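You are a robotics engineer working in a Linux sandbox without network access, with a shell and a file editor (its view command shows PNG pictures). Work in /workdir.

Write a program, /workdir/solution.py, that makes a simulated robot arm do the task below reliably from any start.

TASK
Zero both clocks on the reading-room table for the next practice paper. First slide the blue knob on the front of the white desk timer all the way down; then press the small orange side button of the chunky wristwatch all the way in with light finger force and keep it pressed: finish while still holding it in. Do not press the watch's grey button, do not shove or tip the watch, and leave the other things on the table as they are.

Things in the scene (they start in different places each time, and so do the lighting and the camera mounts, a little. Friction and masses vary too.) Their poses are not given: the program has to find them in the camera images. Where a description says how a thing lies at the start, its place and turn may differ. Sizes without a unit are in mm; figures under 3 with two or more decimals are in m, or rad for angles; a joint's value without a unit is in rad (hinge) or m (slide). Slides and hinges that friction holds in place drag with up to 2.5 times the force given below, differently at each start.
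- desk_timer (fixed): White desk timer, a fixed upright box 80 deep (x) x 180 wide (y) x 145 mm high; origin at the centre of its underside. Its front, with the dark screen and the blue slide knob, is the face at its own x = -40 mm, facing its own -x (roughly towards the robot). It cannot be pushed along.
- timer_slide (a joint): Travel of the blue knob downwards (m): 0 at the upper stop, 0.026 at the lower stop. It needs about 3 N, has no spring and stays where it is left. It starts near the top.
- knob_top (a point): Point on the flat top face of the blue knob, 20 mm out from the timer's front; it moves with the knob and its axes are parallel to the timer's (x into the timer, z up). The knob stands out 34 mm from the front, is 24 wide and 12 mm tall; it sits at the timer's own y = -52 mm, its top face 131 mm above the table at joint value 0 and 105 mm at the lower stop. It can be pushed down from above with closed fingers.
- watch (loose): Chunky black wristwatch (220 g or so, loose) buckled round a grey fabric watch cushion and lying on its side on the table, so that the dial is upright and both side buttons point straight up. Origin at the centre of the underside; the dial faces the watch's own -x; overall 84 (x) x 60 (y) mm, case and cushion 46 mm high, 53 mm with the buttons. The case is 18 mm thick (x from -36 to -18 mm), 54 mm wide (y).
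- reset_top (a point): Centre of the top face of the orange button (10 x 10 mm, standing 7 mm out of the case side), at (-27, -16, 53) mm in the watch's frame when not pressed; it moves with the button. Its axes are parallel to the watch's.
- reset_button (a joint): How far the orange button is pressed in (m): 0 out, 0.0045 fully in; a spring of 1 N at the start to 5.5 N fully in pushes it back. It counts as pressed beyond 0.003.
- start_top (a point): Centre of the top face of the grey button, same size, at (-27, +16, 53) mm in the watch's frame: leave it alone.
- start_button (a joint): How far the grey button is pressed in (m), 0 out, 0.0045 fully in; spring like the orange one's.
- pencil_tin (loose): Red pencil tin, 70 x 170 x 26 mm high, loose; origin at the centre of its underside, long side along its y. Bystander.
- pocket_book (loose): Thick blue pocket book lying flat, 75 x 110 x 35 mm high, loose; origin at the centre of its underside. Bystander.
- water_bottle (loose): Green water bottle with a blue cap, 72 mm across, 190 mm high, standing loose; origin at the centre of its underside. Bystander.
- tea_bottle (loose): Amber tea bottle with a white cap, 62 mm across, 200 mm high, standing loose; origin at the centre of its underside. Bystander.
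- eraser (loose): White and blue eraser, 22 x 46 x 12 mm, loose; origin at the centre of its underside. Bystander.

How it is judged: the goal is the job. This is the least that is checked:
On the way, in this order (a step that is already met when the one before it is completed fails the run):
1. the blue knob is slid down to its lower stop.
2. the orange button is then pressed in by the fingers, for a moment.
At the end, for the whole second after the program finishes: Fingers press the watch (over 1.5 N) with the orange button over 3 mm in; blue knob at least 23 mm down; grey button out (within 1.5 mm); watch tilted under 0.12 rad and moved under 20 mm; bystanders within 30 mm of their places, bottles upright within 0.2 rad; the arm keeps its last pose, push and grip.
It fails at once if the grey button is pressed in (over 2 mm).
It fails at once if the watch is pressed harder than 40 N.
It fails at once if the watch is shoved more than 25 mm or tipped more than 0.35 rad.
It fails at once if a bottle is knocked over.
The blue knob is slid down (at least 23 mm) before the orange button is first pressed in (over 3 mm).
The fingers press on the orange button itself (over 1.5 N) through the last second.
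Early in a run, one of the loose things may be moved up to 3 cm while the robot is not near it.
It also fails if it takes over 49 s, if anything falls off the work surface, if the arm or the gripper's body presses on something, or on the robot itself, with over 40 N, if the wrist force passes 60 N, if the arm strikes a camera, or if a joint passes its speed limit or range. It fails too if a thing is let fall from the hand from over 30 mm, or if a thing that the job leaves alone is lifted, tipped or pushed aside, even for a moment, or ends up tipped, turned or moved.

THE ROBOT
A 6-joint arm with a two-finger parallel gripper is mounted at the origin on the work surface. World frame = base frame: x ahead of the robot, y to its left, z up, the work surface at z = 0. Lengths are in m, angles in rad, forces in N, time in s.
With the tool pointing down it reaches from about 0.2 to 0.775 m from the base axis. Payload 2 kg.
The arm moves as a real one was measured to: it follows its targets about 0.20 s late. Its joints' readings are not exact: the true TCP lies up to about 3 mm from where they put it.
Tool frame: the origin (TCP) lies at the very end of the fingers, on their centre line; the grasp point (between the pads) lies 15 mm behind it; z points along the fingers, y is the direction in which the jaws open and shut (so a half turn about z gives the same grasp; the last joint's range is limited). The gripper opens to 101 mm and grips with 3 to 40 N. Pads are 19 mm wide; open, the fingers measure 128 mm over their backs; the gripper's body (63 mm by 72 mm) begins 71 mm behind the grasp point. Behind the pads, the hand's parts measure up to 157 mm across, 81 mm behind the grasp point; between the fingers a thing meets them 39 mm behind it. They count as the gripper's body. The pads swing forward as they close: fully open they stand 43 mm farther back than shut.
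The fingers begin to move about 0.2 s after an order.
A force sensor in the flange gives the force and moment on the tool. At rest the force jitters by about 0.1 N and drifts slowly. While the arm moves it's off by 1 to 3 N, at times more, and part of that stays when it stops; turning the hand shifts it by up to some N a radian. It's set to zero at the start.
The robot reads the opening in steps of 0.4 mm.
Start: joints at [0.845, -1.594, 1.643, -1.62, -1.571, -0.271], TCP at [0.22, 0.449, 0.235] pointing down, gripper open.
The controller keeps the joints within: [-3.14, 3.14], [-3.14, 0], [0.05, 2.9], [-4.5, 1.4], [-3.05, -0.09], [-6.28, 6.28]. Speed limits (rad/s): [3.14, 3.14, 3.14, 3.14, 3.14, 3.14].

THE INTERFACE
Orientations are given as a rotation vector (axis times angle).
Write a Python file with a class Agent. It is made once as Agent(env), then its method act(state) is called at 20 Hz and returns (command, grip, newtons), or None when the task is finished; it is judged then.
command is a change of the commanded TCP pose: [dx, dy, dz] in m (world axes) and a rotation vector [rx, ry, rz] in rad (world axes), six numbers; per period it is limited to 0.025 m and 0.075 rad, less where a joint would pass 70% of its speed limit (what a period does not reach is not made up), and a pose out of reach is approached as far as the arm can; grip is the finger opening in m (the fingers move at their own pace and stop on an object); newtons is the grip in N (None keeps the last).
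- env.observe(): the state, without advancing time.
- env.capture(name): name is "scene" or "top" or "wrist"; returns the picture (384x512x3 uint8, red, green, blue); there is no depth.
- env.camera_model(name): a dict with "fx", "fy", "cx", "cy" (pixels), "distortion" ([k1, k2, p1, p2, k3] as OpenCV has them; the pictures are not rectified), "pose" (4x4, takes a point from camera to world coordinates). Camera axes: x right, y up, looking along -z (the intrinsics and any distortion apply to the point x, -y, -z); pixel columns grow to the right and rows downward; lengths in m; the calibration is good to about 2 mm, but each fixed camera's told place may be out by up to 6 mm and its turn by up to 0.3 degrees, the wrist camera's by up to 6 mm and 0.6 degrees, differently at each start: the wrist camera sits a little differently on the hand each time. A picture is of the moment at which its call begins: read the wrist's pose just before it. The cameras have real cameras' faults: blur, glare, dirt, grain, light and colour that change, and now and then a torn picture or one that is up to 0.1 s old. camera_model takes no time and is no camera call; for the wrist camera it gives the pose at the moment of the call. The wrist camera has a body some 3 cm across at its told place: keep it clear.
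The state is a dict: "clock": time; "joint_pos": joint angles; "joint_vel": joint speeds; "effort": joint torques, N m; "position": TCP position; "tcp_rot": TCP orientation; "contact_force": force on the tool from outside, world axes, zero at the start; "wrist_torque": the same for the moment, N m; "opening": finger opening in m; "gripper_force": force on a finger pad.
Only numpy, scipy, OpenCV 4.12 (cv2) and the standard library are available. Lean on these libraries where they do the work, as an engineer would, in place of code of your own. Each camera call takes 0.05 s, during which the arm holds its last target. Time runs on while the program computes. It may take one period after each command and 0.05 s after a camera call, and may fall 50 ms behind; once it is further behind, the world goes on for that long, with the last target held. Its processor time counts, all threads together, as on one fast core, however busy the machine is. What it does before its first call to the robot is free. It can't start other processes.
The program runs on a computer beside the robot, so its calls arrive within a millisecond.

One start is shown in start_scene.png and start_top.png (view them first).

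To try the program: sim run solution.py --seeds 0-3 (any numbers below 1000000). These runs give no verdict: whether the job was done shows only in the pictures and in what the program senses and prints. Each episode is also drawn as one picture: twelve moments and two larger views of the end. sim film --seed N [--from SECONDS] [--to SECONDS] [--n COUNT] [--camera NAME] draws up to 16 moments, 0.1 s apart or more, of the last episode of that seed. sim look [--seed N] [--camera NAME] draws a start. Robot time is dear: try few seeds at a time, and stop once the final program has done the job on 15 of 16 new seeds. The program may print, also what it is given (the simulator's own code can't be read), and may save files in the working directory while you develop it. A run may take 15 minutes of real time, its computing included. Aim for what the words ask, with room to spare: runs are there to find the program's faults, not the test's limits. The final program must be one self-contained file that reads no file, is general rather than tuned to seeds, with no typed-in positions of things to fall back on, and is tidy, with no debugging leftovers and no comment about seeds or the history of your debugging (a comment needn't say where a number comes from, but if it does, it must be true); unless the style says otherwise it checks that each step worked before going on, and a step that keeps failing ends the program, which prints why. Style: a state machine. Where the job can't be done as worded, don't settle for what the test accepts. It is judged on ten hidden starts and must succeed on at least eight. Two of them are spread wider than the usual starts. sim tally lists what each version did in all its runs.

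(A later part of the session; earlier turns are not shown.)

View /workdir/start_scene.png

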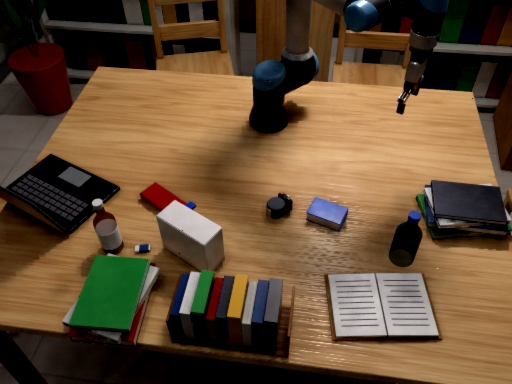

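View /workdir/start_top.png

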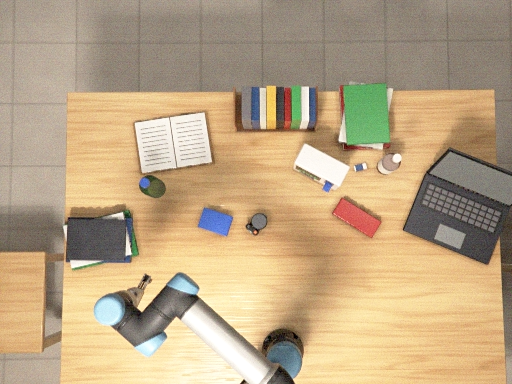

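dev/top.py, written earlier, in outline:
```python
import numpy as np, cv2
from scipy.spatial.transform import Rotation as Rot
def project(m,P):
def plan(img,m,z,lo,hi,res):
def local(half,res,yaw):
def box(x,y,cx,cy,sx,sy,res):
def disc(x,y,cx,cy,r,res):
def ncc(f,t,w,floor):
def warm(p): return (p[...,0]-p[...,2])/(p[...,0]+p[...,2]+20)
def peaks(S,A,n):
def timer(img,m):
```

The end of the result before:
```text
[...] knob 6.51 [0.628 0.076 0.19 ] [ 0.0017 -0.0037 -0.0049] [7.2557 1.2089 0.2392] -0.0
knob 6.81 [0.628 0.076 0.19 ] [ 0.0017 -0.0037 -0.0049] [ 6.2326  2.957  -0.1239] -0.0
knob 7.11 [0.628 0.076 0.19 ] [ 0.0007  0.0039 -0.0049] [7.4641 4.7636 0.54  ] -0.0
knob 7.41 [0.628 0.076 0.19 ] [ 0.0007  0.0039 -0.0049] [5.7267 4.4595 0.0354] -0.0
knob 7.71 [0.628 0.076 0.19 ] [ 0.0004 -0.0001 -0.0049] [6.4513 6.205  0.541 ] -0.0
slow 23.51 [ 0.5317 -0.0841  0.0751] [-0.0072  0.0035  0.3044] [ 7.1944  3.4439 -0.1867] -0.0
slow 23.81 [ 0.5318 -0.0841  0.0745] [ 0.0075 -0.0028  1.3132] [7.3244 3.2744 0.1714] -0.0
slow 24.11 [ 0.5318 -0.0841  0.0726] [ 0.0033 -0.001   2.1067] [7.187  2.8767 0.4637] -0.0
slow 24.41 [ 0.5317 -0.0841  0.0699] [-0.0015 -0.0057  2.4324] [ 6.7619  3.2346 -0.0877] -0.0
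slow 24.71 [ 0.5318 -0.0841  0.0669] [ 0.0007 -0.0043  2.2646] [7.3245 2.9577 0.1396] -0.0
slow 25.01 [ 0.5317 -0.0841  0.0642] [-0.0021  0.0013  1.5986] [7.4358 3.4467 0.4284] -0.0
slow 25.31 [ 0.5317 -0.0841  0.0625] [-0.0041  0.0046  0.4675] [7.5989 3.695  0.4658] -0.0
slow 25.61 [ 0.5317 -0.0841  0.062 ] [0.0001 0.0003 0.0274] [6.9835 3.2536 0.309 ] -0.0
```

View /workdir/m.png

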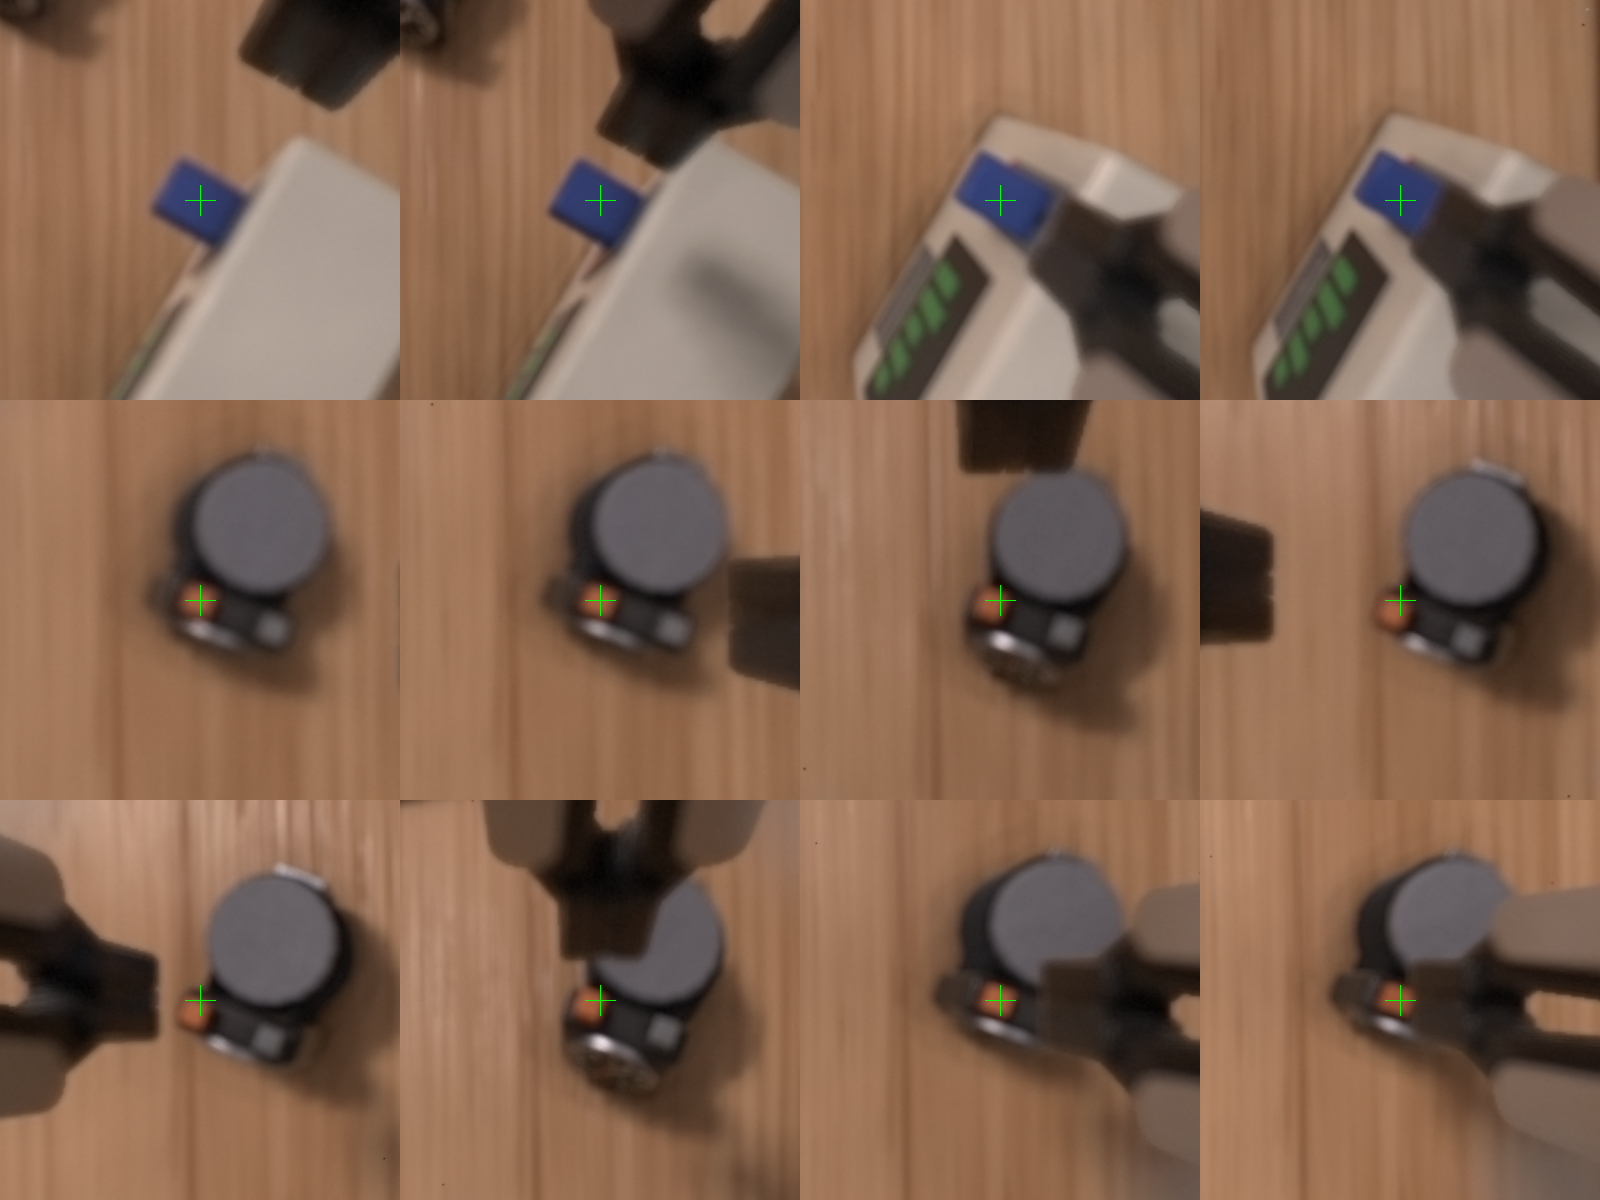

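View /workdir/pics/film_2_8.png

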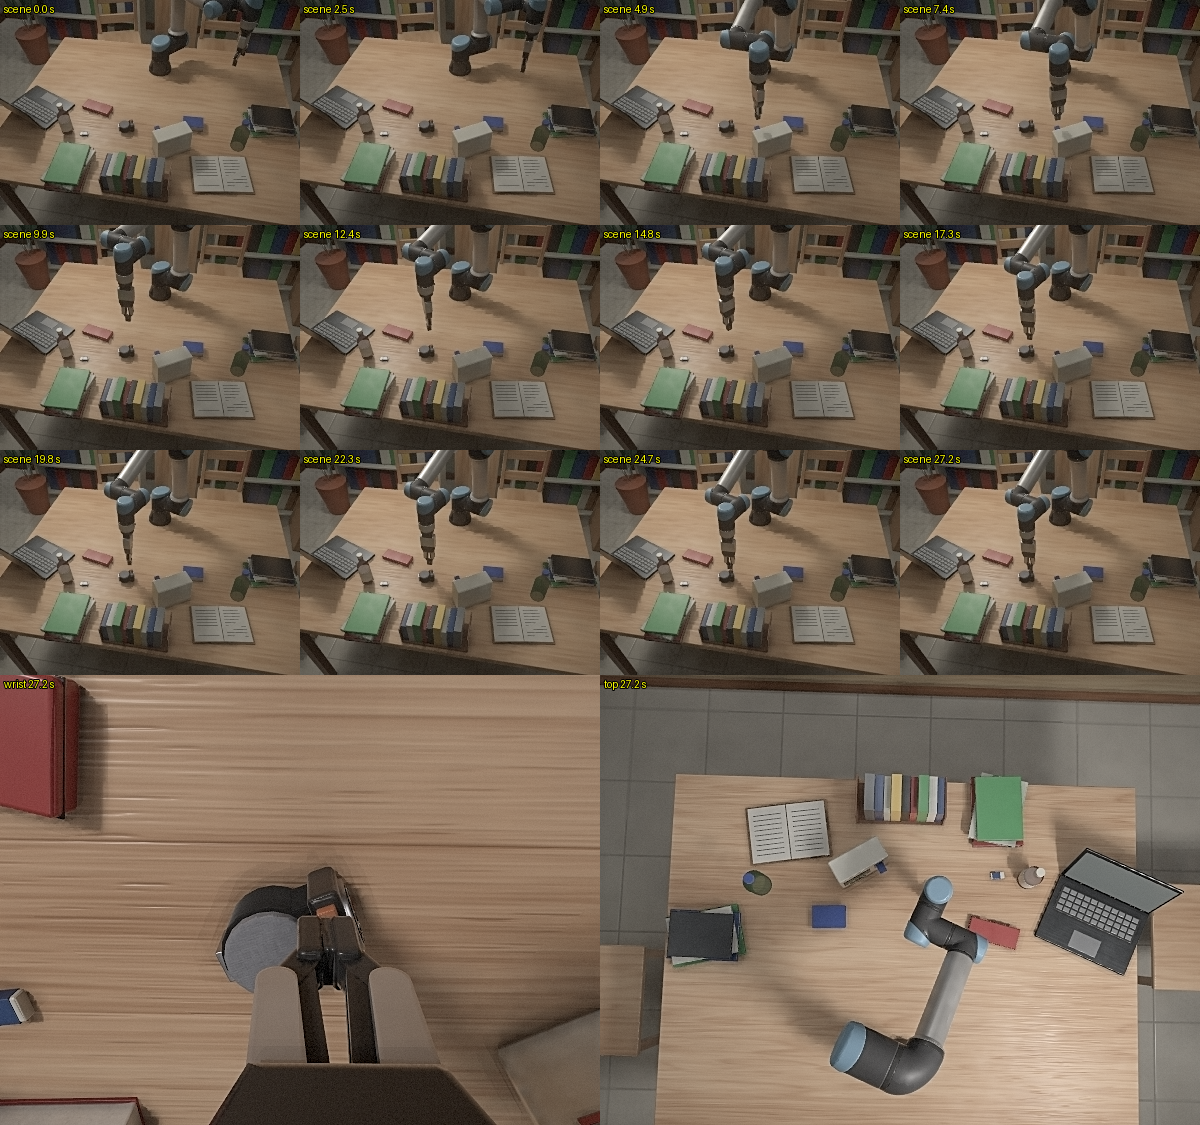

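```bash
cd /workdir; cat > solution.py <<'E'
"""Slide the desk timer's blue knob down, then press and hold the watch's orange button.

The top camera gives rough places.  Each target is then measured with the wrist camera
at two turns of the hand, which cancels the camera's mounting error.  Both pushes are
made with closed fingers and are ended and checked by the force sensor.
"""
from collections import namedtuple

import cv2
import numpy as np
from scipy.spatial.transform import Rotation

# Things (m), each in its own frame.
TIMER_SIZE = (0.080, 0.180)
TIMER_HEIGHT = 0.145
KNOB_SIZE = (0.034, 0.024)
KNOB_CENTRE = np.array([-0.057, -0.052])
KNOB_UP, KNOB_DOWN = 0.131, 0.105
ORANGE = np.array([-0.027, -0.016])
GREY = np.array([-0.027, 0.016])
BUTTON_SIZE = (0.010, 0.010)
BUTTON_TOP, BUTTON_TRAVEL = 0.053, 0.0045
CUSHION_CENTRE, CUSHION_RADIUS, STRAP_RADIUS = (0.011, 0.0), 0.027, 0.030
WATER_BOTTLE, TEA_BOTTLE = (0.036, 0.190), (0.031, 0.200)      # radius, height
CAP_RADIUS = 0.015

# The closed hand as boxes: from, to (behind the TCP), half thickness (x), half width (y).
HAND = ((0.0, 0.025, 0.0095, 0.013), (0.025, 0.086, 0.016, 0.032), (0.086, 0.240, 0.036, 0.040))
CAMERA_RADIUS = 0.025
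ROOM = 0.015                    # wanted gap between the hand and anything tall

# Motion.
PERIOD = 0.05
SPEED, TURN_SPEED = 0.35, 1.35  # peak values
MAX_YAW = 5.2                   # keeps the last joint inside its range
TRAVEL_Z = 0.26                 # above the bottles
KNOB_VIEW_Z, WATCH_VIEW_Z = 0.20, 0.17
KNOB_AIM = -0.008               # out from the knob's centre, away from the timer's front
HEIGHT_TOLERANCE = 0.006
TIME_LIMIT = 48.0
MAX_TRIES = 3

# Forces (N).
GRIP = 20.0
BUMP = 12.0                     # an unplanned contact
KNOB_STOP = 12.0                # well above the slide's greatest drag
SPRING_START, SPRING_FULL = 1.0, 5.5
HOLD = 7.5

# Vision.
REACH = ((0.20, -0.60), (0.80, 0.60))
MIN_TIMER, MIN_KNOB, MIN_WATCH, MIN_BUTTON, MIN_BOTTLE = 0.68, 0.6, 0.55, 0.5, 0.5
MAX_MOUNT_ERROR = 0.014

Match = namedtuple("Match", "xy yaw score")
Prism = namedtuple("Prism", "xy yaw half radius height")      # upright rounded box


class StepFailed(Exception):
    """A step's check did not pass."""


def turn(yaw):
    c, s = np.cos(yaw), np.sin(yaw)
    return np.array([[c, -s], [s, c]])


def wrap(angle):
    return (angle + np.pi) % (2 * np.pi) - np.pi


def hand_rotation(yaw, lean):
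    """Fingers down, tool x along yaw; a positive lean tips the hand's body towards tool x."""
    return Rotation.from_euler("ZYX", [yaw, lean, np.pi])


# ---------------------------------------------------------------- vision

class Picture:
    """The median of a few frames, which removes grain and torn frames."""

    def __init__(self, env, camera, frames=3):
        self.model = env.camera_model(camera)
        self.image = np.median([env.capture(camera) for _ in range(frames)], axis=0).astype(np.float32)

    def plan(self, area, z):
        """The picture as a map of the level plane at height z."""
        m = self.model
        pose = np.asarray(m["pose"])
        flip = np.diag([1.0, -1.0, -1.0])
        rot = flip @ pose[:3, :3].T
        to_world = np.array([[area.step, 0, area.low[0]], [0, area.step, area.low[1]], [0, 0, z]])
        to_world[:, 2] -= pose[:3, 3]
        matrix = np.array([[m["fx"], 0, m["cx"]], [0, m["fy"], m["cy"]], [0, 0, 1]])
        u, v = cv2.initUndistortRectifyMap(matrix, np.asarray(m["distortion"], float), np.eye(3),
                                           np.linalg.inv(rot @ to_world), area.size, cv2.CV_32FC1)
        return cv2.remap(self.image, u, v, cv2.INTER_LINEAR, borderMode=cv2.BORDER_REPLICATE)


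class Area:
    """A grid on the table: columns along x, rows along y."""

    def __init__(self, low, high, step):
        self.low, self.step = np.asarray(low, float), step
        self.size = tuple(int(n) + 1 for n in np.round((np.asarray(high) - self.low) / step))

    @classmethod
    def around(cls, xy, half, step):
        return cls(xy - half, xy + half, step)

    def points(self):
        cells = np.meshgrid(np.arange(self.size[0]), np.arange(self.size[1]))
        return self.low + self.step * np.stack(cells, -1)

    def best(self, scores, yaws=(0.0,), count=1, apart=0.06):
        """The highest separate peaks of a stack of score maps, one map for each yaw."""
        scores = np.asarray(scores)
        top, points, found = scores.max(0), self.points(), []
        for _ in range(count):
            i, j = np.unravel_index(top.argmax(), top.shape)
            found.append(Match(points[i, j], yaws[scores[:, i, j].argmax()], float(top[i, j])))
            top[np.linalg.norm(points - points[i, j], axis=-1) < apart] = -1.0
        return found


class Stencil:
    """Draws soft-edged shapes, given in a turned frame, on a square template."""

    def __init__(self, half, step, yaw=0.0, origin=(0.0, 0.0)):
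        n = int(np.ceil(half / step))
        axis = np.arange(-n, n + 1) * step
        self.points = np.stack(np.meshgrid(axis, axis), -1) @ turn(yaw) + origin
        self.step = step

    def box(self, centre, size):
        return self._fill((np.abs(self.points - centre) - np.asarray(size) / 2).max(-1))

    def disc(self, centre, radius):
        return self._fill(np.linalg.norm(self.points - centre, axis=-1) - radius)

    def _fill(self, distance):
        return np.clip(0.5 - distance / self.step, 0, 1)


def correlate(feature, template, weight, noise):
    """Weighted normalised correlation; contrast below `noise` counts for little."""
    def apply(image, kernel):
        return cv2.filter2D(image, -1, kernel.astype(np.float32), borderType=cv2.BORDER_REPLICATE)

    weight = weight / weight.sum()
    template = template - (template * weight).sum()
    template /= np.sqrt((template ** 2 * weight).sum())
    variance = np.maximum(apply(feature ** 2, weight) - apply(feature, weight) ** 2, 0)
    return apply(feature, template * weight) / np.sqrt(variance + noise ** 2)


def warmth(plan):
    """High for wood and orange, near zero for white, grey and black, negative for blue."""
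    return (plan[..., 0] - plan[..., 2]) / (plan[..., 0] + plan[..., 2] + 20)


def redness(plan):
    return (plan[..., 0] - plan[..., 1]) / (plan[..., 0] + plan[..., 1] + 20)


def brightness(plan):
    return np.log(plan[..., 0] + 10)


def knob_score(warm, step, yaw):
    s = Stencil(0.037, step, yaw)
    return correlate(warm, -s.box((0, 0), KNOB_SIZE), s.box((0, 0), np.add(KNOB_SIZE, 0.022)), 0.04)


def match_timer(picture, area, yaws):
    """The knob's centre and the timer's yaw."""
    warm = warmth(picture.plan(area, (KNOB_UP + TIMER_HEIGHT) / 2))
    scores = []
    for yaw in yaws:
        s = Stencil(0.19, area.step, yaw, KNOB_CENTRE)
        front = s.box((-0.05, 0), (0.02, TIMER_SIZE[1]))
        weight = s.box((0, 0), np.add(TIMER_SIZE, 0.03)) * (1 - front)
        body = correlate(warm, -s.box((0, 0), TIMER_SIZE), weight, 0.01)
        scores.append((body + knob_score(warm, area.step, yaw)) / 2)
    return area.best(scores, yaws)[0]


def find_timer(picture):
    rough = match_timer(picture, Area(*REACH, 0.005), np.arange(-1.5, 1.51, 0.1))
    return match_timer(picture, Area.around(rough.xy, 0.19, 0.003), rough.yaw + np.linspace(-0.1, 0.1, 11))


def find_knob(picture, guess):
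    area = Area.around(guess.xy, 0.06, 0.001)
    warm = warmth(picture.plan(area, KNOB_UP - 0.006))
    return area.best([knob_score(warm, area.step, guess.yaw)], [guess.yaw])[0]


def find_watch(picture, area, yaws=np.radians(np.arange(0, 360, 10)), count=1):
    """Matches of the watch's origin and yaw, best first."""
    plan = picture.plan(area, BUTTON_TOP - 0.006)
    warm, bright = warmth(plan), brightness(plan)
    scores = []
    for yaw in yaws:
        s = Stencil(0.058, area.step, yaw)
        whole = np.maximum(s.disc(CUSHION_CENTRE, STRAP_RADIUS), s.box((ORANGE[0], 0), (0.020, 0.054)))
        cushion = s.disc(CUSHION_CENTRE, CUSHION_RADIUS - 0.001)
        orange, grey = s.box(ORANGE, BUTTON_SIZE), s.box(GREY, BUTTON_SIZE)
        near = s.disc((0, 0), 0.056)
        colour = correlate(warm, 2 * orange - whole, near, 0.01)
        outline = correlate(bright, 0.6 * cushion + orange + 0.5 * grey - whole, near * (1 - cushion), 0.03)
        inside = correlate(bright, cushion + orange + 0.7 * grey, whole, 0.05)
        scores.append((colour + outline + 0.6 * inside) / 2.6)
    return area.best(scores, yaws, count)


def find_button(picture, watch):
    """The orange button's centre, close to where the watch's pose puts it."""
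    expected = watch.xy + turn(watch.yaw) @ ORANGE
    area = Area.around(expected, 0.02, 0.0005)
    plan = picture.plan(area, BUTTON_TOP)
    s = Stencil(0.011, area.step, watch.yaw)
    button, near = s.box((0, 0), BUTTON_SIZE), s.disc((0, 0), 0.0105)
    score = (correlate(redness(plan), button, near, 0.02) + correlate(brightness(plan), button, near, 0.05)) / 2
    score[np.linalg.norm(area.points() - expected, axis=-1) > 0.007] = -1.0
    return area.best([score], [watch.yaw])[0]


def find_bottles(picture):
    """A bottle is a round cap at its height over a round body that is not wood-coloured."""
    area = Area(*REACH, 0.004)
    s = Stencil(0.056, area.step)
    cap, near_cap = s.disc((0, 0), CAP_RADIUS), s.disc((0, 0), CAP_RADIUS + 0.010)
    bottles = []
    for (radius, height), cap_feature in ((WATER_BOTTLE, lambda plan: -warmth(plan)),
                                          (TEA_BOTTLE, lambda plan: brightness(plan.min(-1, keepdims=True)))):
        score = correlate(cap_feature(picture.plan(area, height)), cap, near_cap, 0.03)
        body = max_body = None
        for z in (0.02, 0.12):
            plan = picture.plan(area, z)
            body = correlate(brightness(plan) + 2 * warmth(plan), -s.disc((0, 0), radius), s.disc((0, 0), radius + 0.016), 0.04)
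            score = score + body / 2
        bottles.append(area.best([score / 2], count=2))
    return bottles
E
cat > dev/t2.py <<'E'
import sys,pickle,time; sys.path[:0]=['.','dev']
from solution import *
from top import TOPM,project
def pic(im,m):
    p=Picture.__new__(Picture); p.model=m; p.image=im.astype(np.float32); return p
if __name__=='__main__':
  T=[]
  for s in range(48):
    img=cv2.imread(f'data/top_{s}.png')[...,::-1]; P=pic(img,TOPM); t=time.time(); a=find_timer(P); t1=time.time(); b=find_watch(P,Area(*REACH,.004),count=2); t2=time.time(); B=find_bottles(P)
    print(s,a.xy.round(3),round(a.yaw,2),round(a.score,2),b[0].xy.round(2),[round(x.score,2) for x in b],[[(x.xy.round(2).tolist(),round(x.score,2)) for x in bb] for bb in B],round(t1-t,2),round(t2-t1,2))
  P,L=pickle.load(open('data/p1_0.pk','rb'))
  for n,tag,im,m,st in P:
    p=pic(im,m)
    if n=='top' and tag=='t': k=find_timer(p); print(k)
    if n=='wrist':
        if tag[0]=='k': print(tag,find_knob(p,k))
        w=find_watch(p,Area.around(st['position'][:2],.16,.003),count=2); print(tag,st['position'][2].round(2),w[0],w[1].score,find_button(p,w[0]))
E
python3 dev/t2.py
```

```text
0 [0.624 0.009] 0.16 0.88 [ 0.47 -0.  ] [0.76, 0.49] [[([0.62, -0.43], 0.69), ([0.54, 0.5], 0.66)], [([0.62, -0.42], 0.73), ([0.48, -0.01], 0.52)]] 0.6 0.78
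1 [0.609 0.047] -0.1 0.92 [0.47 0.34] [0.71, 0.5] [[([0.62, -0.35], 0.72), ([0.55, 0.48], 0.66)], [([0.62, -0.35], 0.78), ([0.47, 0.56], 0.46)]] 0.5 0.78
2 [ 0.564 -0.061] -0.22 0.92 [ 0.53 -0.  ] [0.73, 0.5] [[([0.66, -0.4], 0.73), ([0.6, 0.44], 0.62)], [([0.66, -0.4], 0.71), ([0.52, 0.0], 0.5)]] 0.54 0.79
3 [ 0.552 -0.048] 0.24 0.88 [ 0.4  -0.22] [0.78, 0.49] [[([0.66, -0.43], 0.65), ([0.61, 0.46], 0.63)], [([0.65, -0.43], 0.67), ([0.4, -0.2], 0.46)]] 0.53 0.79
4 [ 0.602 -0.106] -0.26 0.87 [0.52 0.17] [0.76, 0.57] [[([0.59, 0.41], 0.68), ([0.68, -0.45], 0.66)], [([0.68, -0.45], 0.66), ([0.51, 0.16], 0.47)]] 0.52 0.83
5 [ 0.572 -0.018] 0.02 0.91 [ 0.52 -0.02] [0.69, 0.5] [[([0.57, 0.52], 0.65), ([0.66, -0.39], 0.63)], [([0.66, -0.39], 0.69), ([0.5, -0.02], 0.47)]] 0.53 0.77
6 [ 0.494 -0.126] -0.02 0.91 [0.41 0.08] [0.72, 0.55] [[([0.6, -0.4], 0.69), ([0.55, 0.46], 0.63)], [([0.59, -0.39], 0.69), ([0.4, 0.08], 0.55)]] 0.53 0.76
7 [0.514 0.039] -0.18 0.9 [ 0.51 -0.25] [0.71, 0.47] [[([0.62, -0.43], 0.68), ([0.59, 0.46], 0.65)], [([0.62, -0.43], 0.72), ([0.63, -0.3], 0.49)]] 0.51 0.77
8 [0.629 0.094] 0.48 0.89 [ 0.55 -0.08] [0.73, 0.51] [[([0.6, -0.4], 0.67), ([0.6, 0.5], 0.63)], [([0.6, -0.4], 0.69), ([0.54, -0.08], 0.51)]] 0.5 0.77
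9 [ 0.569 -0.068] 0.28 0.85 [0.49 0.36] [0.58, 0.49] [[([0.65, -0.36], 0.65), ([0.56, -0.07], 0.52)], [([0.65, -0.36], 0.62), ([0.66, -0.25], 0.44)]] 0.59 0.79
10 [ 0.542 -0.126] -0.46 0.9 [0.51 0.12] [0.75, 0.54] [[([0.65, -0.41], 0.73), ([0.57, 0.47], 0.62)], [([0.65, -0.41], 0.75), ([0.52, 0.56], 0.49)]] 0.52 0.79
11 [0.502 0.061] -0.34 0.89 [0.58 0.42] [0.55, 0.51] [[([0.57, 0.42], 0.7), ([0.5, 0.06], 0.53)], [([0.61, -0.46], 0.57), ([0.47, 0.54], 0.48)]] 0.54 0.78
12 [ 0.549 -0.018] -0.14 0.91 [0.51 0.14] [0.73, 0.51] [[([0.57, 0.48], 0.65), ([0.65, -0.36], 0.65)], [([0.65, -0.36], 0.62), ([0.5, 0.13], 0.5)]] 0.54 0.77
13 [ 0.619 -0.053] -0.2 0.92 [0.47 0.26] [0.7, 0.52] [[([0.59, 0.42], 0.72), ([0.68, -0.43], 0.68)], [([0.68, -0.43], 0.69), ([0.46, 0.24], 0.51)]] 0.51 0.84
14 [ 0.592 -0.006] 0.4 0.92 [ 0.44 -0.09] [0.69, 0.54] [[([0.61, 0.49], 0.66), ([0.63, -0.39], 0.62)], [([0.63, -0.39], 0.66), ([0.44, -0.09], 0.52)]] 0.52 0.78
15 [0.519 0.057] -0.38 0.92 [ 0.45 -0.01] [0.72, 0.54] [[([0.58, 0.46], 0.67), ([0.51, 0.06], 0.66)], [([0.61, -0.38], 0.68), ([0.61, -0.26], 0.55)]] 0.53 0.79
16 [ 0.499 -0.023] 0.08 0.91 [0.42 0.12] [0.76, 0.52] [[([0.65, -0.42], 0.72), ([0.56, 0.46], 0.67)], [([0.65, -0.42], 0.7), ([0.58, -0.28], 0.55)]] 0.53 0.78
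17 [ 0.574 -0.093] -0.1 0.91 [ 0.47 -0.24] [0.76, 0.5] [[([0.64, -0.47], 0.67), ([0.57, 0.42], 0.64)], [([0.64, -0.47], 0.71), ([0.58, 0.44], 0.48)]] 0.52 0.8
18 [0.529 0.072] -0.52 0.91 [ 0.36 -0.31] [0.59, 0.57] [[([0.64, -0.39], 0.64), ([0.52, 0.07], 0.61)], [([0.64, -0.39], 0.61), ([0.51, 0.54], 0.49)]] 0.51 0.78
19 [0.642 0.044] -0.02 0.9 [0.52 0.27] [0.74, 0.54] [[([0.53, 0.45], 0.68), ([0.62, -0.39], 0.65)], [([0.62, -0.38], 0.7), ([0.51, 0.25], 0.47)]] 0.53 0.78
20 [ 0.539 -0.021] -0.22 0.91 [0.5  0.07] [0.73, 0.53] [[([0.59, 0.45], 0.65), ([0.53, -0.02], 0.59)], [([0.65, -0.43], 0.64), ([0.5, 0.06], 0.48)]] 0.52 0.79
21 [0.544 0.097] 0.06 0.9 [ 0.44 -0.33] [0.74, 0.49] [[([0.55, 0.55], 0.69), ([0.66, -0.41], 0.69)], [([0.66, -0.41], 0.66), ([0.53, 0.09], 0.48)]] 0.5 0.75
22 [ 0.557 -0.083] 0.28 0.91 [0.45 0.04] [0.61, 0.49] [[([0.56, 0.46], 0.66), ([0.55, -0.08], 0.62)], [([0.66, -0.39], 0.66), ([0.44, 0.03], 0.56)]] 0.49 0.75
23 [ 0.549 -0.073] -0.44 0.88 [ 0.49 -0.27] [0.64, 0.49] [[([0.65, -0.39], 0.73), ([0.6, 0.44], 0.66)], [([0.65, -0.39], 0.7), ([0.49, -0.26], 0.51)]] 0.49 0.78
24 [0.507 0.004] -0.16 0.91 [0.46 0.17] [0.71, 0.5] [[([0.62, -0.44], 0.71), ([0.6, 0.42], 0.66)], [([0.62, -0.44], 0.7), ([0.45, 0.16], 0.51)]] 0.5 0.75
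25 [ 0.534 -0.106] -0.42 0.9 [0.51 0.01] [0.66, 0.49] [[([0.57, 0.44], 0.69), ([0.68, -0.41], 0.67)], [([0.68, -0.41], 0.69), ([0.5, 0.01], 0.54)]] 0.52 0.78
26 [ 0.589 -0.141] -0.32 0.91 [ 0.41 -0.2 ] [0.75, 0.55] [[([0.6, 0.44], 0.64), ([0.66, -0.42], 0.63)], [([0.66, -0.42], 0.66), ([0.5, 0.55], 0.48)]] 0.49 0.78
27 [ 0.566 -0.053] -0.56 0.91 [0.43 0.16] [0.7, 0.48] [[([0.6, 0.45], 0.68), ([0.67, -0.43], 0.66)], [([0.66, -0.43], 0.69), ([0.43, 0.16], 0.51)]] 0.52 0.79
28 [0.549 0.104] 0.12 0.91 [ 0.55 -0.25] [0.63, 0.55] [[([0.55, 0.43], 0.67), ([0.64, -0.46], 0.64)], [([0.64, -0.46], 0.66), ([0.54, -0.24], 0.49)]] 0.53 0.79
29 [ 0.492 -0.003] -0.3 0.91 [ 0.45 -0.38] [0.72, 0.49] [[([0.66, -0.47], 0.68), ([0.55, 0.5], 0.67)], [([0.66, -0.47], 0.66), ([0.47, 0.54], 0.45)]] 0.53 0.78
30 [ 0.617 -0.086] -0.3 0.91 [0.37 0.4 ] [0.76, 0.51] [[([0.56, 0.47], 0.66), ([0.7, -0.45], 0.62)], [([0.7, -0.45], 0.65), ([0.46, 0.56], 0.44)]] 0.52 0.78
31 [ 0.539 -0.013] 0.32 0.91 [ 0.37 -0.28] [0.72, 0.55] [[([0.56, 0.46], 0.67), ([0.53, -0.01], 0.61)], [([0.63, -0.38], 0.6), ([0.59, -0.25], 0.52)]] 0.52 0.76
32 [0.514 0.087] -0.1 0.9 [ 0.47 -0.05] [0.76, 0.52] [[([0.59, 0.48], 0.7), ([0.72, -0.44], 0.6)], [([0.72, -0.44], 0.61), ([0.46, -0.04], 0.5)]] 0.51 0.78
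33 [ 0.499 -0.056] -0.6 0.9 [ 0.5  -0.28] [0.79, 0.52] [[([0.68, -0.42], 0.7), ([0.6, 0.46], 0.63)], [([0.68, -0.42], 0.71), ([0.5, -0.27], 0.49)]] 0.5 0.76
34 [0.532 0.014] 0.4 0.91 [ 0.48 -0.05] [0.71, 0.51] [[([0.63, -0.42], 0.73), ([0.52, 0.47], 0.66)], [([0.63, -0.42], 0.73), ([0.47, -0.05], 0.54)]] 0.51 0.79
35 [ 0.522 -0.128] 0.44 0.9 [0.5  0.16] [0.78, 0.52] [[([0.57, 0.5], 0.65), ([0.6, -0.42], 0.61)], [([0.6, -0.42], 0.59), ([0.5, 0.16], 0.49)]] 0.53 0.78
36 [ 0.507 -0.106] -0.44 0.91 [ 0.55 -0.26] [0.7, 0.48] [[([0.66, -0.39], 0.67), ([0.56, 0.47], 0.65)], [([0.66, -0.39], 0.69), ([0.55, -0.24], 0.5)]] 0.51 0.78
37 [ 0.594 -0.026] 0.34 0.85 [ 0.44 -0.16] [0.74, 0.47] [[([0.65, -0.42], 0.7), ([0.44, -0.15], 0.51)], [([0.65, -0.42], 0.71), ([0.44, -0.15], 0.48)]] 0.53 0.8
38 [ 0.629 -0.018] -0.08 0.9 [0.47 0.15] [0.7, 0.5] [[([0.63, -0.45], 0.69), ([0.56, 0.44], 0.67)], [([0.63, -0.45], 0.71), ([0.46, 0.14], 0.55)]] 0.52 0.78
39 [ 0.519 -0.113] 0.08 0.84 [0.46 0.08] [0.71, 0.49] [[([0.59, 0.5], 0.65), ([0.52, -0.11], 0.61)], [([0.66, -0.43], 0.57), ([0.46, 0.08], 0.51)]] 0.52 0.79
40 [ 0.534 -0.051] -0.56 0.89 [ 0.44 -0.08] [0.75, 0.5] [[([0.56, 0.47], 0.69), ([0.61, -0.46], 0.63)], [([0.6, -0.46], 0.68), ([0.44, -0.08], 0.53)]] 0.52 0.78
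41 [0.652 0.042] 0.54 0.86 [ 0.41 -0.3 ] [0.72, 0.5] [[([0.61, 0.46], 0.69), ([0.7, -0.46], 0.68)], [([0.69, -0.46], 0.63), ([0.4, -0.28], 0.52)]] 0.52 0.78
42 [ 0.539 -0.041] -0.2 0.89 [0.5  0.29] [0.75, 0.51] [[([0.66, -0.41], 0.7), ([0.53, -0.04], 0.64)], [([0.66, -0.41], 0.7), ([0.45, -0.02], 0.42)]] 0.58 0.83
43 [ 0.589 -0.148] -0.22 0.91 [0.43 0.26] [0.72, 0.51] [[([0.68, -0.45], 0.72), ([0.58, 0.5], 0.64)], [([0.68, -0.45], 0.74), ([0.42, 0.24], 0.5)]] 0.53 0.79
44 [ 0.592 -0.046] 0.7 0.91 [ 0.47 -0.34] [0.79, 0.5] [[([0.58, 0.47], 0.66), ([0.66, -0.41], 0.63)], [([0.65, -0.41], 0.68), ([0.59, -0.23], 0.51)]] 0.53 0.78
45 [ 0.607 -0.111] -0.26 0.91 [0.58 0.24] [0.73, 0.52] [[([0.66, -0.44], 0.69), ([0.58, 0.43], 0.67)], [([0.66, -0.43], 0.69), ([0.48, 0.55], 0.48)]] 0.53 0.85
46 [ 0.561 -0.218] -0.16 0.91 [0.51 0.23] [0.74, 0.53] [[([0.67, -0.4], 0.72), ([0.6, 0.48], 0.67)], [([0.67, -0.4], 0.68), ([0.51, 0.21], 0.48)]] 0.62 0.82
47 [0.504 0.059] -0.38 0.9 [0.48 0.15] [0.68, 0.48] [[([0.59, 0.47], 0.7), ([0.61, -0.39], 0.68)], [([0.61, -0.39], 0.73), ([0.47, 0.14], 0.57)]] 0.54 0.81
Match(xy=array([0.629, 0.074]), yaw=np.float64(0.5200000000000018), score=0.899250864982605)
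k90 Match(xy=array([0.629, 0.076]), yaw=np.float64(0.5200000000000018), score=0.8780229091644287)
k90 0.26 Match(xy=array([0.66277585, 0.06620362]), yaw=np.float64(0.6981317007977318), score=0.4993106424808502) 0.47428053617477417 Match(xy=array([0.64837725, 0.03709164]), yaw=np.float64(0.6981317007977318), score=0.23087036609649658)
k90 Match(xy=array([0.629, 0.076]), yaw=np.float64(0.5200000000000018), score=0.8932783603668213)
k90 0.19 Match(xy=array([0.63901623, 0.07199499]), yaw=np.float64(2.2689280275926285), score=0.43572014570236206) 0.40631529688835144 Match(xy=array([0.66962821, 0.06809639]), yaw=np.float64(2.2689280275926285), score=0.21321257948875427)
k180 Match(xy=array([0.632, 0.076]), yaw=np.float64(0.5200000000000018), score=0.904224693775177)
k180 0.19 Match(xy=array([0.74400489, 0.16199948]), yaw=np.float64(0.6981317007977318), score=0.496665894985199) 0.44431453943252563 Match(xy=array([0.73160629, 0.1288875 ]), yaw=np.float64(0.6981317007977318), score=0.1634116917848587)
k180 Match(xy=array([0.63 , 0.075]), yaw=np.float64(0.5200000000000018), score=0.892943799495697)
k180 0.17 Match(xy=array([0.73198579, 0.15300528]), yaw=np.float64(0.6981317007977318), score=0.46834543347358704) 0.4285126030445099 Match(xy=array([0.72058719, 0.1223933 ]), yaw=np.float64(0.6981317007977318), score=0.16759362816810608)
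w 0.23 Match(xy=array([ 0.55519075, -0.10249479]), yaw=np.float64(5.061454830783556), score=0.7238010168075562) 0.4321688115596771 Match(xy=array([ 0.53092113, -0.08359541]), yaw=np.float64(5.061454830783556), score=0.6261426210403442)
w 0.17 Match(xy=array([ 0.55473997, -0.10307733]), yaw=np.float64(5.061454830783556), score=0.6424969434738159) 0.42519283294677734 Match(xy=array([ 0.53047035, -0.08367795]), yaw=np.float64(5.061454830783556), score=0.6316636800765991)
w 0.17 Match(xy=array([ 0.55175104, -0.10307776]), yaw=np.float64(5.061454830783556), score=0.6158269643783569) 0.4102986752986908 Match(xy=array([ 0.52798141, -0.08167838]), yaw=np.float64(5.061454830783556), score=0.5622468590736389)
w 0.17 Match(xy=array([ 0.55474585, -0.10007988]), yaw=np.float64(5.061454830783556), score=0.6616717576980591) 0.41824379563331604 Match(xy=array([ 0.52897623, -0.0791805 ]), yaw=np.float64(5.061454830783556), score=0.5346106290817261)
w 0.1 Match(xy=array([ 0.5637412 , -0.09707786]), yaw=np.float64(4.363323129985824), score=0.634489893913269) 0.41234514117240906 Match(xy=array([ 0.55894066, -0.06973384]), yaw=np.float64(4.363323129985824), score=0.13895711302757263)
w 0.1 Match(xy=array([ 0.55174623, -0.11808004]), yaw=np.float64(1.2217304763960306), score=0.5750726461410522) 0.4306202828884125 Match(xy=array([ 0.55504677, -0.14242406]), yaw=np.float64(1.2217304763960306), score=0.03133370727300644)
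w 0.1 Match(xy=array([ 0.56075156, -0.10308234]), yaw=np.float64(4.1887902047863905), score=0.5742859244346619) 0.43668344616889954 Match(xy=array([ 0.56689515, -0.07419966]), yaw=np.float64(4.1887902047863905), score=0.04504939168691635)
w 0.08 Match(xy=array([ 0.55772907, -0.10606825]), yaw=np.float64(4.1887902047863905), score=0.5620689988136292) 0.4138754606246948 Match(xy=array([ 0.55387266, -0.07718557]), yaw=np.float64(4.1887902047863905), score=0.07253360003232956)
w 0.06 Match(xy=array([ 0.55175056, -0.10607756]), yaw=np.float64(4.886921905584122), score=0.557068943977356) 0.4455937147140503 Match(xy=array([ 0.52730514, -0.08576612]), yaw=np.float64(4.886921905584122), score=0.708121657371521)
```

```bash
cd /workdir; python3 - <<'E'
s=open('solution.py').read()
a=s.index('def find_watch'); 
s=s[:a]+'''def button_score(red, bright, stencil, centre):
    button, near = stencil.box(centre, BUTTON_SIZE), stencil.disc(centre, 0.0105)
    return (correlate(red, button, near, 0.02) + correlate(bright, button, near, 0.05)) / 2


def find_watch(picture, area, count=1):
    """Matches of the watch's origin and yaw, best first."""
    z = BUTTON_TOP - 0.004
    plan = picture.plan(area, z)
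    warm, red, bright = warmth(plan), redness(plan), brightness(plan)
    camera = np.asarray(picture.model["pose"])[:3, 3]
    foot = (camera[:2] - area.points().mean((0, 1))) * z / camera[2]    # where the underside appears
    yaws, scores = np.radians(np.arange(0, 360, 10)), []
    for yaw in yaws:
        s = Stencil(0.062, area.step, yaw)
        levels = [share * foot @ turn(yaw) for share in (0.1, 0.45, 0.8)]
        whole = np.max([np.maximum(s.disc(shift + CUSHION_CENTRE, STRAP_RADIUS),
                                   s.box(shift + CASE_CENTRE, CASE_SIZE)) for shift in levels], axis=0)
        cushion = s.disc(levels[0] + CUSHION_CENTRE, CUSHION_RADIUS - 0.001)
        orange, grey = s.box(ORANGE, BUTTON_SIZE), s.box(GREY, BUTTON_SIZE)
        near = s.disc(levels[1], 0.054)
        scores.append(np.mean([
            correlate(warm, 2 * orange - whole, near, 0.01),
            correlate(bright, orange + 0.5 * grey - whole, near * (1 - cushion), 0.03),
            correlate(bright, cushion + orange + 0.7 * grey, whole, 0.05),
            button_score(red, bright, s, ORANGE)], axis=0))
    return area.best(scores, yaws, count)


def find_button(picture, watch):
    """The orange button's centre, close to where the watch's pose puts it."""
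    expected = watch.xy + turn(watch.yaw) @ ORANGE
    area = Area.around(expected, 0.02, 0.0005)
    plan = picture.plan(area, BUTTON_TOP)
    score = button_score(redness(plan), brightness(plan), Stencil(0.011, area.step, watch.yaw), (0, 0))
    score[np.linalg.norm(area.points() - expected, axis=-1) > 0.007] = -1.0
    return area.best([score], [watch.yaw])[0]


def find_bottles(picture, known):
    """Round caps over round bodies, away from the `known` places of other things."""
    area = Area(*REACH, 0.004)
    s = Stencil(0.056, area.step)
    free = np.all([np.linalg.norm(area.points() - xy, axis=-1) > 0.05 for xy in known], axis=0)
    bodies = [brightness(plan) + 2 * warmth(plan) for plan in (picture.plan(area, z) for z in (0.02, 0.12))]
    bottles = []
    for (radius, height), cap_colour in ((WATER_BOTTLE, blueness), (TEA_BOTTLE, whiteness)):
        cap = correlate(cap_colour(picture.plan(area, height)), s.disc((0, 0), CAP_RADIUS),
                        s.disc((0, 0), CAP_RADIUS + 0.010), 0.03)
        body = np.mean([correlate(b, -s.disc((0, 0), radius), s.disc((0, 0), radius + 0.016), 0.04)
                        for b in bodies], axis=0)
        match = area.best([free * (cap + body) / 2])[0]
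        if match.score > MIN_BOTTLE:
            bottles.append(Prism(match.xy, 0.0, (0.0, 0.0), radius, height))
    return bottles
'''
s=s.replace('''def brightness(plan):''','''def blueness(plan):
    other = plan[..., :2].max(-1)
    return np.maximum(plan[..., 2] - other, 0) / (plan[..., 2] + other + 20)


def whiteness(plan):
    return np.log(plan.min(-1) + 10)


def brightness(plan):''')
s=s.replace("CUSHION_CENTRE, CUSHION_RADIUS,","CASE_CENTRE, CASE_SIZE = (-0.027, 0.0), (0.020, 0.054)\nCUSHION_CENTRE, CUSHION_RADIUS,",1)
open('solution.py','w').write(s)
t=open('dev/t2.py').read()
t=t.replace("find_bottles(P)","find_bottles(P,[a.xy,b[0].xy])").replace("[[(x.xy.round(2).tolist(),round(x.score,2)) for x in bb] for bb in B]","[x.xy.round(2).tolist() for x in B]")
t=t.replace("print(tag,st['position'][2].round(2),w[0],w[1].score,find_button(p,w[0]))","f=find_button(p,w[0]);print(tag,st['position'][2].round(2),w[0].xy.round(3),np.round([w[0].yaw,w[0].score,w[1].score],2),f.xy.round(4),round(f.score,2))")
open('dev/t2.py','w').write(t)
E
python3 dev/t2.py
```

```text
0 [0.624 0.009] 0.16 0.88 [ 0.47 -0.  ] [0.67, 0.44] [[0.54, 0.5], [0.62, -0.42]] 0.51 1.44
1 [0.609 0.047] -0.1 0.92 [0.47 0.34] [0.56, 0.45] [[0.55, 0.48], [0.62, -0.35]] 0.52 1.49
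2 [ 0.564 -0.061] -0.22 0.92 [ 0.53 -0.  ] [0.63, 0.47] [[0.6, 0.44], [0.66, -0.4]] 0.53 1.34
3 [ 0.552 -0.048] 0.24 0.88 [ 0.4  -0.22] [0.69, 0.41] [[0.61, 0.46], [0.65, -0.43]] 0.53 1.36
4 [ 0.602 -0.106] -0.26 0.87 [0.52 0.17] [0.66, 0.42] [[0.59, 0.41], [0.68, -0.45]] 0.53 1.36
5 [ 0.572 -0.018] 0.02 0.91 [ 0.52 -0.02] [0.66, 0.42] [[0.57, 0.52], [0.66, -0.39]] 0.54 1.37
6 [ 0.494 -0.126] -0.02 0.91 [0.41 0.08] [0.63, 0.46] [[0.55, 0.46], [0.59, -0.39]] 0.52 1.4
7 [0.514 0.039] -0.18 0.9 [ 0.51 -0.25] [0.61, 0.42] [[0.59, 0.46], [0.62, -0.43]] 0.53 1.39
8 [0.629 0.094] 0.48 0.89 [ 0.55 -0.08] [0.56, 0.43] [[0.6, 0.51], [0.6, -0.4]] 0.54 1.34
9 [ 0.569 -0.068] 0.28 0.85 [0.49 0.36] [0.45, 0.44] [[0.65, -0.36]] 0.59 1.43
10 [ 0.542 -0.126] -0.46 0.9 [0.52 0.12] [0.6, 0.44] [[0.57, 0.47], [0.65, -0.41]] 0.56 1.37
11 [0.502 0.061] -0.34 0.89 [0.53 0.05] [0.42, 0.4] [[0.57, 0.42], [0.61, -0.46]] 0.54 1.41
12 [ 0.549 -0.018] -0.14 0.91 [0.51 0.13] [0.61, 0.43] [[0.57, 0.48], [0.65, -0.36]] 0.53 1.32
13 [ 0.619 -0.053] -0.2 0.92 [0.47 0.26] [0.65, 0.43] [[0.59, 0.42], [0.68, -0.43]] 0.51 1.29
14 [ 0.592 -0.006] 0.4 0.92 [ 0.44 -0.09] [0.63, 0.42] [[0.61, 0.49], [0.63, -0.39]] 0.5 1.34
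15 [0.519 0.057] -0.38 0.92 [ 0.45 -0.01] [0.64, 0.43] [[0.58, 0.46], [0.61, -0.38]] 0.52 1.36
16 [ 0.499 -0.023] 0.08 0.91 [0.42 0.12] [0.64, 0.46] [[0.56, 0.46], [0.65, -0.42]] 0.51 1.32
17 [ 0.574 -0.093] -0.1 0.91 [ 0.47 -0.23] [0.67, 0.43] [[0.57, 0.42], [0.64, -0.47]] 0.52 1.36
18 [0.529 0.072] -0.52 0.91 [ 0.36 -0.31] [0.47, 0.44] [[0.6, 0.45], [0.64, -0.39]] 0.59 1.41
19 [0.642 0.044] -0.02 0.9 [0.52 0.27] [0.67, 0.44] [[0.53, 0.45], [0.62, -0.38]] 0.57 1.34
20 [ 0.539 -0.021] -0.22 0.91 [0.5  0.07] [0.61, 0.45] [[0.59, 0.45], [0.65, -0.43]] 0.54 1.36
21 [0.544 0.097] 0.06 0.9 [ 0.44 -0.33] [0.68, 0.41] [[0.55, 0.55], [0.66, -0.41]] 0.52 1.34
22 [ 0.557 -0.083] 0.28 0.91 [0.45 0.04] [0.59, 0.42] [[0.56, 0.46], [0.66, -0.39]] 0.57 1.36
23 [ 0.549 -0.073] -0.44 0.88 [ 0.49 -0.28] [0.55, 0.43] [[0.6, 0.44], [0.65, -0.39]] 0.52 1.35
24 [0.507 0.004] -0.16 0.91 [0.46 0.17] [0.58, 0.43] [[0.6, 0.42], [0.62, -0.44]] 0.5 1.34
25 [ 0.534 -0.106] -0.42 0.9 [0.51 0.01] [0.58, 0.43] [[0.57, 0.44], [0.68, -0.41]] 0.53 1.35
26 [ 0.589 -0.141] -0.32 0.91 [ 0.41 -0.2 ] [0.62, 0.48] [[0.6, 0.44], [0.66, -0.42]] 0.55 1.35
27 [ 0.566 -0.053] -0.56 0.91 [0.43 0.16] [0.64, 0.41] [[0.6, 0.45], [0.66, -0.43]] 0.56 1.41
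28 [0.549 0.104] 0.12 0.91 [ 0.55 -0.24] [0.61, 0.42] [[0.55, 0.43], [0.64, -0.46]] 0.56 1.36
29 [ 0.492 -0.003] -0.3 0.91 [ 0.45 -0.38] [0.64, 0.4] [[0.55, 0.5], [0.66, -0.47]] 0.55 1.4
30 [ 0.617 -0.086] -0.3 0.91 [0.37 0.4 ] [0.66, 0.43] [[0.56, 0.47], [0.7, -0.45]] 0.55 1.37
31 [ 0.539 -0.013] 0.32 0.91 [ 0.37 -0.28] [0.67, 0.44] [[0.56, 0.46], [0.63, -0.38]] 0.52 1.5
32 [0.514 0.087] -0.1 0.9 [ 0.47 -0.05] [0.68, 0.42] [[0.59, 0.48], [0.72, -0.44]] 0.55 1.4
33 [ 0.499 -0.056] -0.6 0.9 [ 0.5  -0.28] [0.7, 0.45] [[0.6, 0.46], [0.68, -0.42]] 0.52 1.61
34 [0.532 0.014] 0.4 0.91 [ 0.48 -0.05] [0.59, 0.44] [[0.52, 0.47], [0.63, -0.42]] 0.55 1.37
35 [ 0.522 -0.128] 0.44 0.9 [0.5  0.16] [0.72, 0.43] [[0.57, 0.5], [0.6, -0.42]] 0.53 1.32
36 [ 0.507 -0.106] -0.44 0.91 [ 0.55 -0.26] [0.63, 0.42] [[0.56, 0.48], [0.66, -0.39]] 0.52 1.39
37 [ 0.594 -0.026] 0.34 0.85 [ 0.44 -0.16] [0.61, 0.38] [[0.65, -0.42]] 0.55 1.41
38 [ 0.629 -0.018] -0.08 0.9 [0.47 0.15] [0.63, 0.42] [[0.56, 0.44], [0.63, -0.45]] 0.51 1.33
39 [ 0.519 -0.113] 0.08 0.84 [0.46 0.08] [0.71, 0.42] [[0.59, 0.5], [0.66, -0.43]] 0.53 1.32
40 [ 0.534 -0.051] -0.56 0.89 [ 0.45 -0.08] [0.63, 0.43] [[0.56, 0.47], [0.6, -0.46]] 0.5 1.31
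41 [0.652 0.042] 0.54 0.86 [ 0.41 -0.3 ] [0.68, 0.41] [[0.61, 0.46], [0.69, -0.46]] 0.52 1.35
42 [ 0.539 -0.041] -0.2 0.89 [0.5  0.29] [0.66, 0.42] [[0.6, 0.48], [0.66, -0.41]] 0.53 1.33
43 [ 0.589 -0.148] -0.22 0.91 [0.43 0.26] [0.57, 0.43] [[0.58, 0.5], [0.68, -0.45]] 0.53 1.35
44 [ 0.592 -0.046] 0.7 0.91 [ 0.47 -0.34] [0.72, 0.43] [[0.58, 0.47], [0.65, -0.41]] 0.5 1.27
45 [ 0.607 -0.111] -0.26 0.91 [0.58 0.24] [0.65, 0.43] [[0.58, 0.43], [0.66, -0.43]] 0.48 1.32
46 [ 0.561 -0.218] -0.16 0.91 [0.51 0.23] [0.6, 0.46] [[0.6, 0.48], [0.67, -0.4]] 0.52 1.32
47 [0.504 0.059] -0.38 0.9 [0.48 0.15] [0.59, 0.41] [[0.59, 0.47], [0.61, -0.39]] 0.52 1.32
Match(xy=array([0.629, 0.074]), yaw=np.float64(0.5200000000000018), score=0.899250864982605)
k90 Match(xy=array([0.629, 0.076]), yaw=np.float64(0.5200000000000018), score=0.8780229091644287)
k90 0.26 [0.672 0.048] [0.   0.4  0.35] [0.6488 0.0377] 0.23
k90 Match(xy=array([0.629, 0.076]), yaw=np.float64(0.5200000000000018), score=0.8932783603668213)
k90 0.19 [ 0.714 -0.039] [5.41 0.36 0.35] [ 0.6804 -0.0266] 0.15
k180 Match(xy=array([0.632, 0.076]), yaw=np.float64(0.5200000000000018), score=0.904224693775177)
k180 0.19 [0.747 0.165] [0.7  0.46 0.37] [0.7326 0.1299] 0.16
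k180 Match(xy=array([0.63 , 0.075]), yaw=np.float64(0.5200000000000018), score=0.892943799495697)
k180 0.17 [0.735 0.156] [0.7  0.44 0.37] [0.7206 0.1224] 0.17
w 0.23 [ 0.555 -0.102] [5.06 0.69 0.34] [ 0.5309 -0.0836] 0.63
w 0.17 [ 0.555 -0.103] [5.06 0.66 0.33] [ 0.5305 -0.0837] 0.63
w 0.17 [ 0.552 -0.103] [5.06 0.62 0.38] [ 0.528  -0.0817] 0.56
w 0.17 [ 0.552 -0.1  ] [5.06 0.64 0.36] [ 0.529  -0.0792] 0.53
w 0.1 [ 0.552 -0.1  ] [5.06 0.6  0.3 ] [ 0.5295 -0.0787] 0.53
w 0.1 [ 0.552 -0.103] [5.06 0.47 0.32] [ 0.528  -0.0817] 0.61
w 0.1 [ 0.555 -0.103] [5.06 0.52 0.34] [ 0.53   -0.0842] 0.64
w 0.08 [ 0.558 -0.103] [5.06 0.53 0.36] [ 0.53   -0.0847] 0.66
w 0.06 [ 0.555 -0.106] [5.06 0.56 0.37] [ 0.527  -0.0862] 0.71
```

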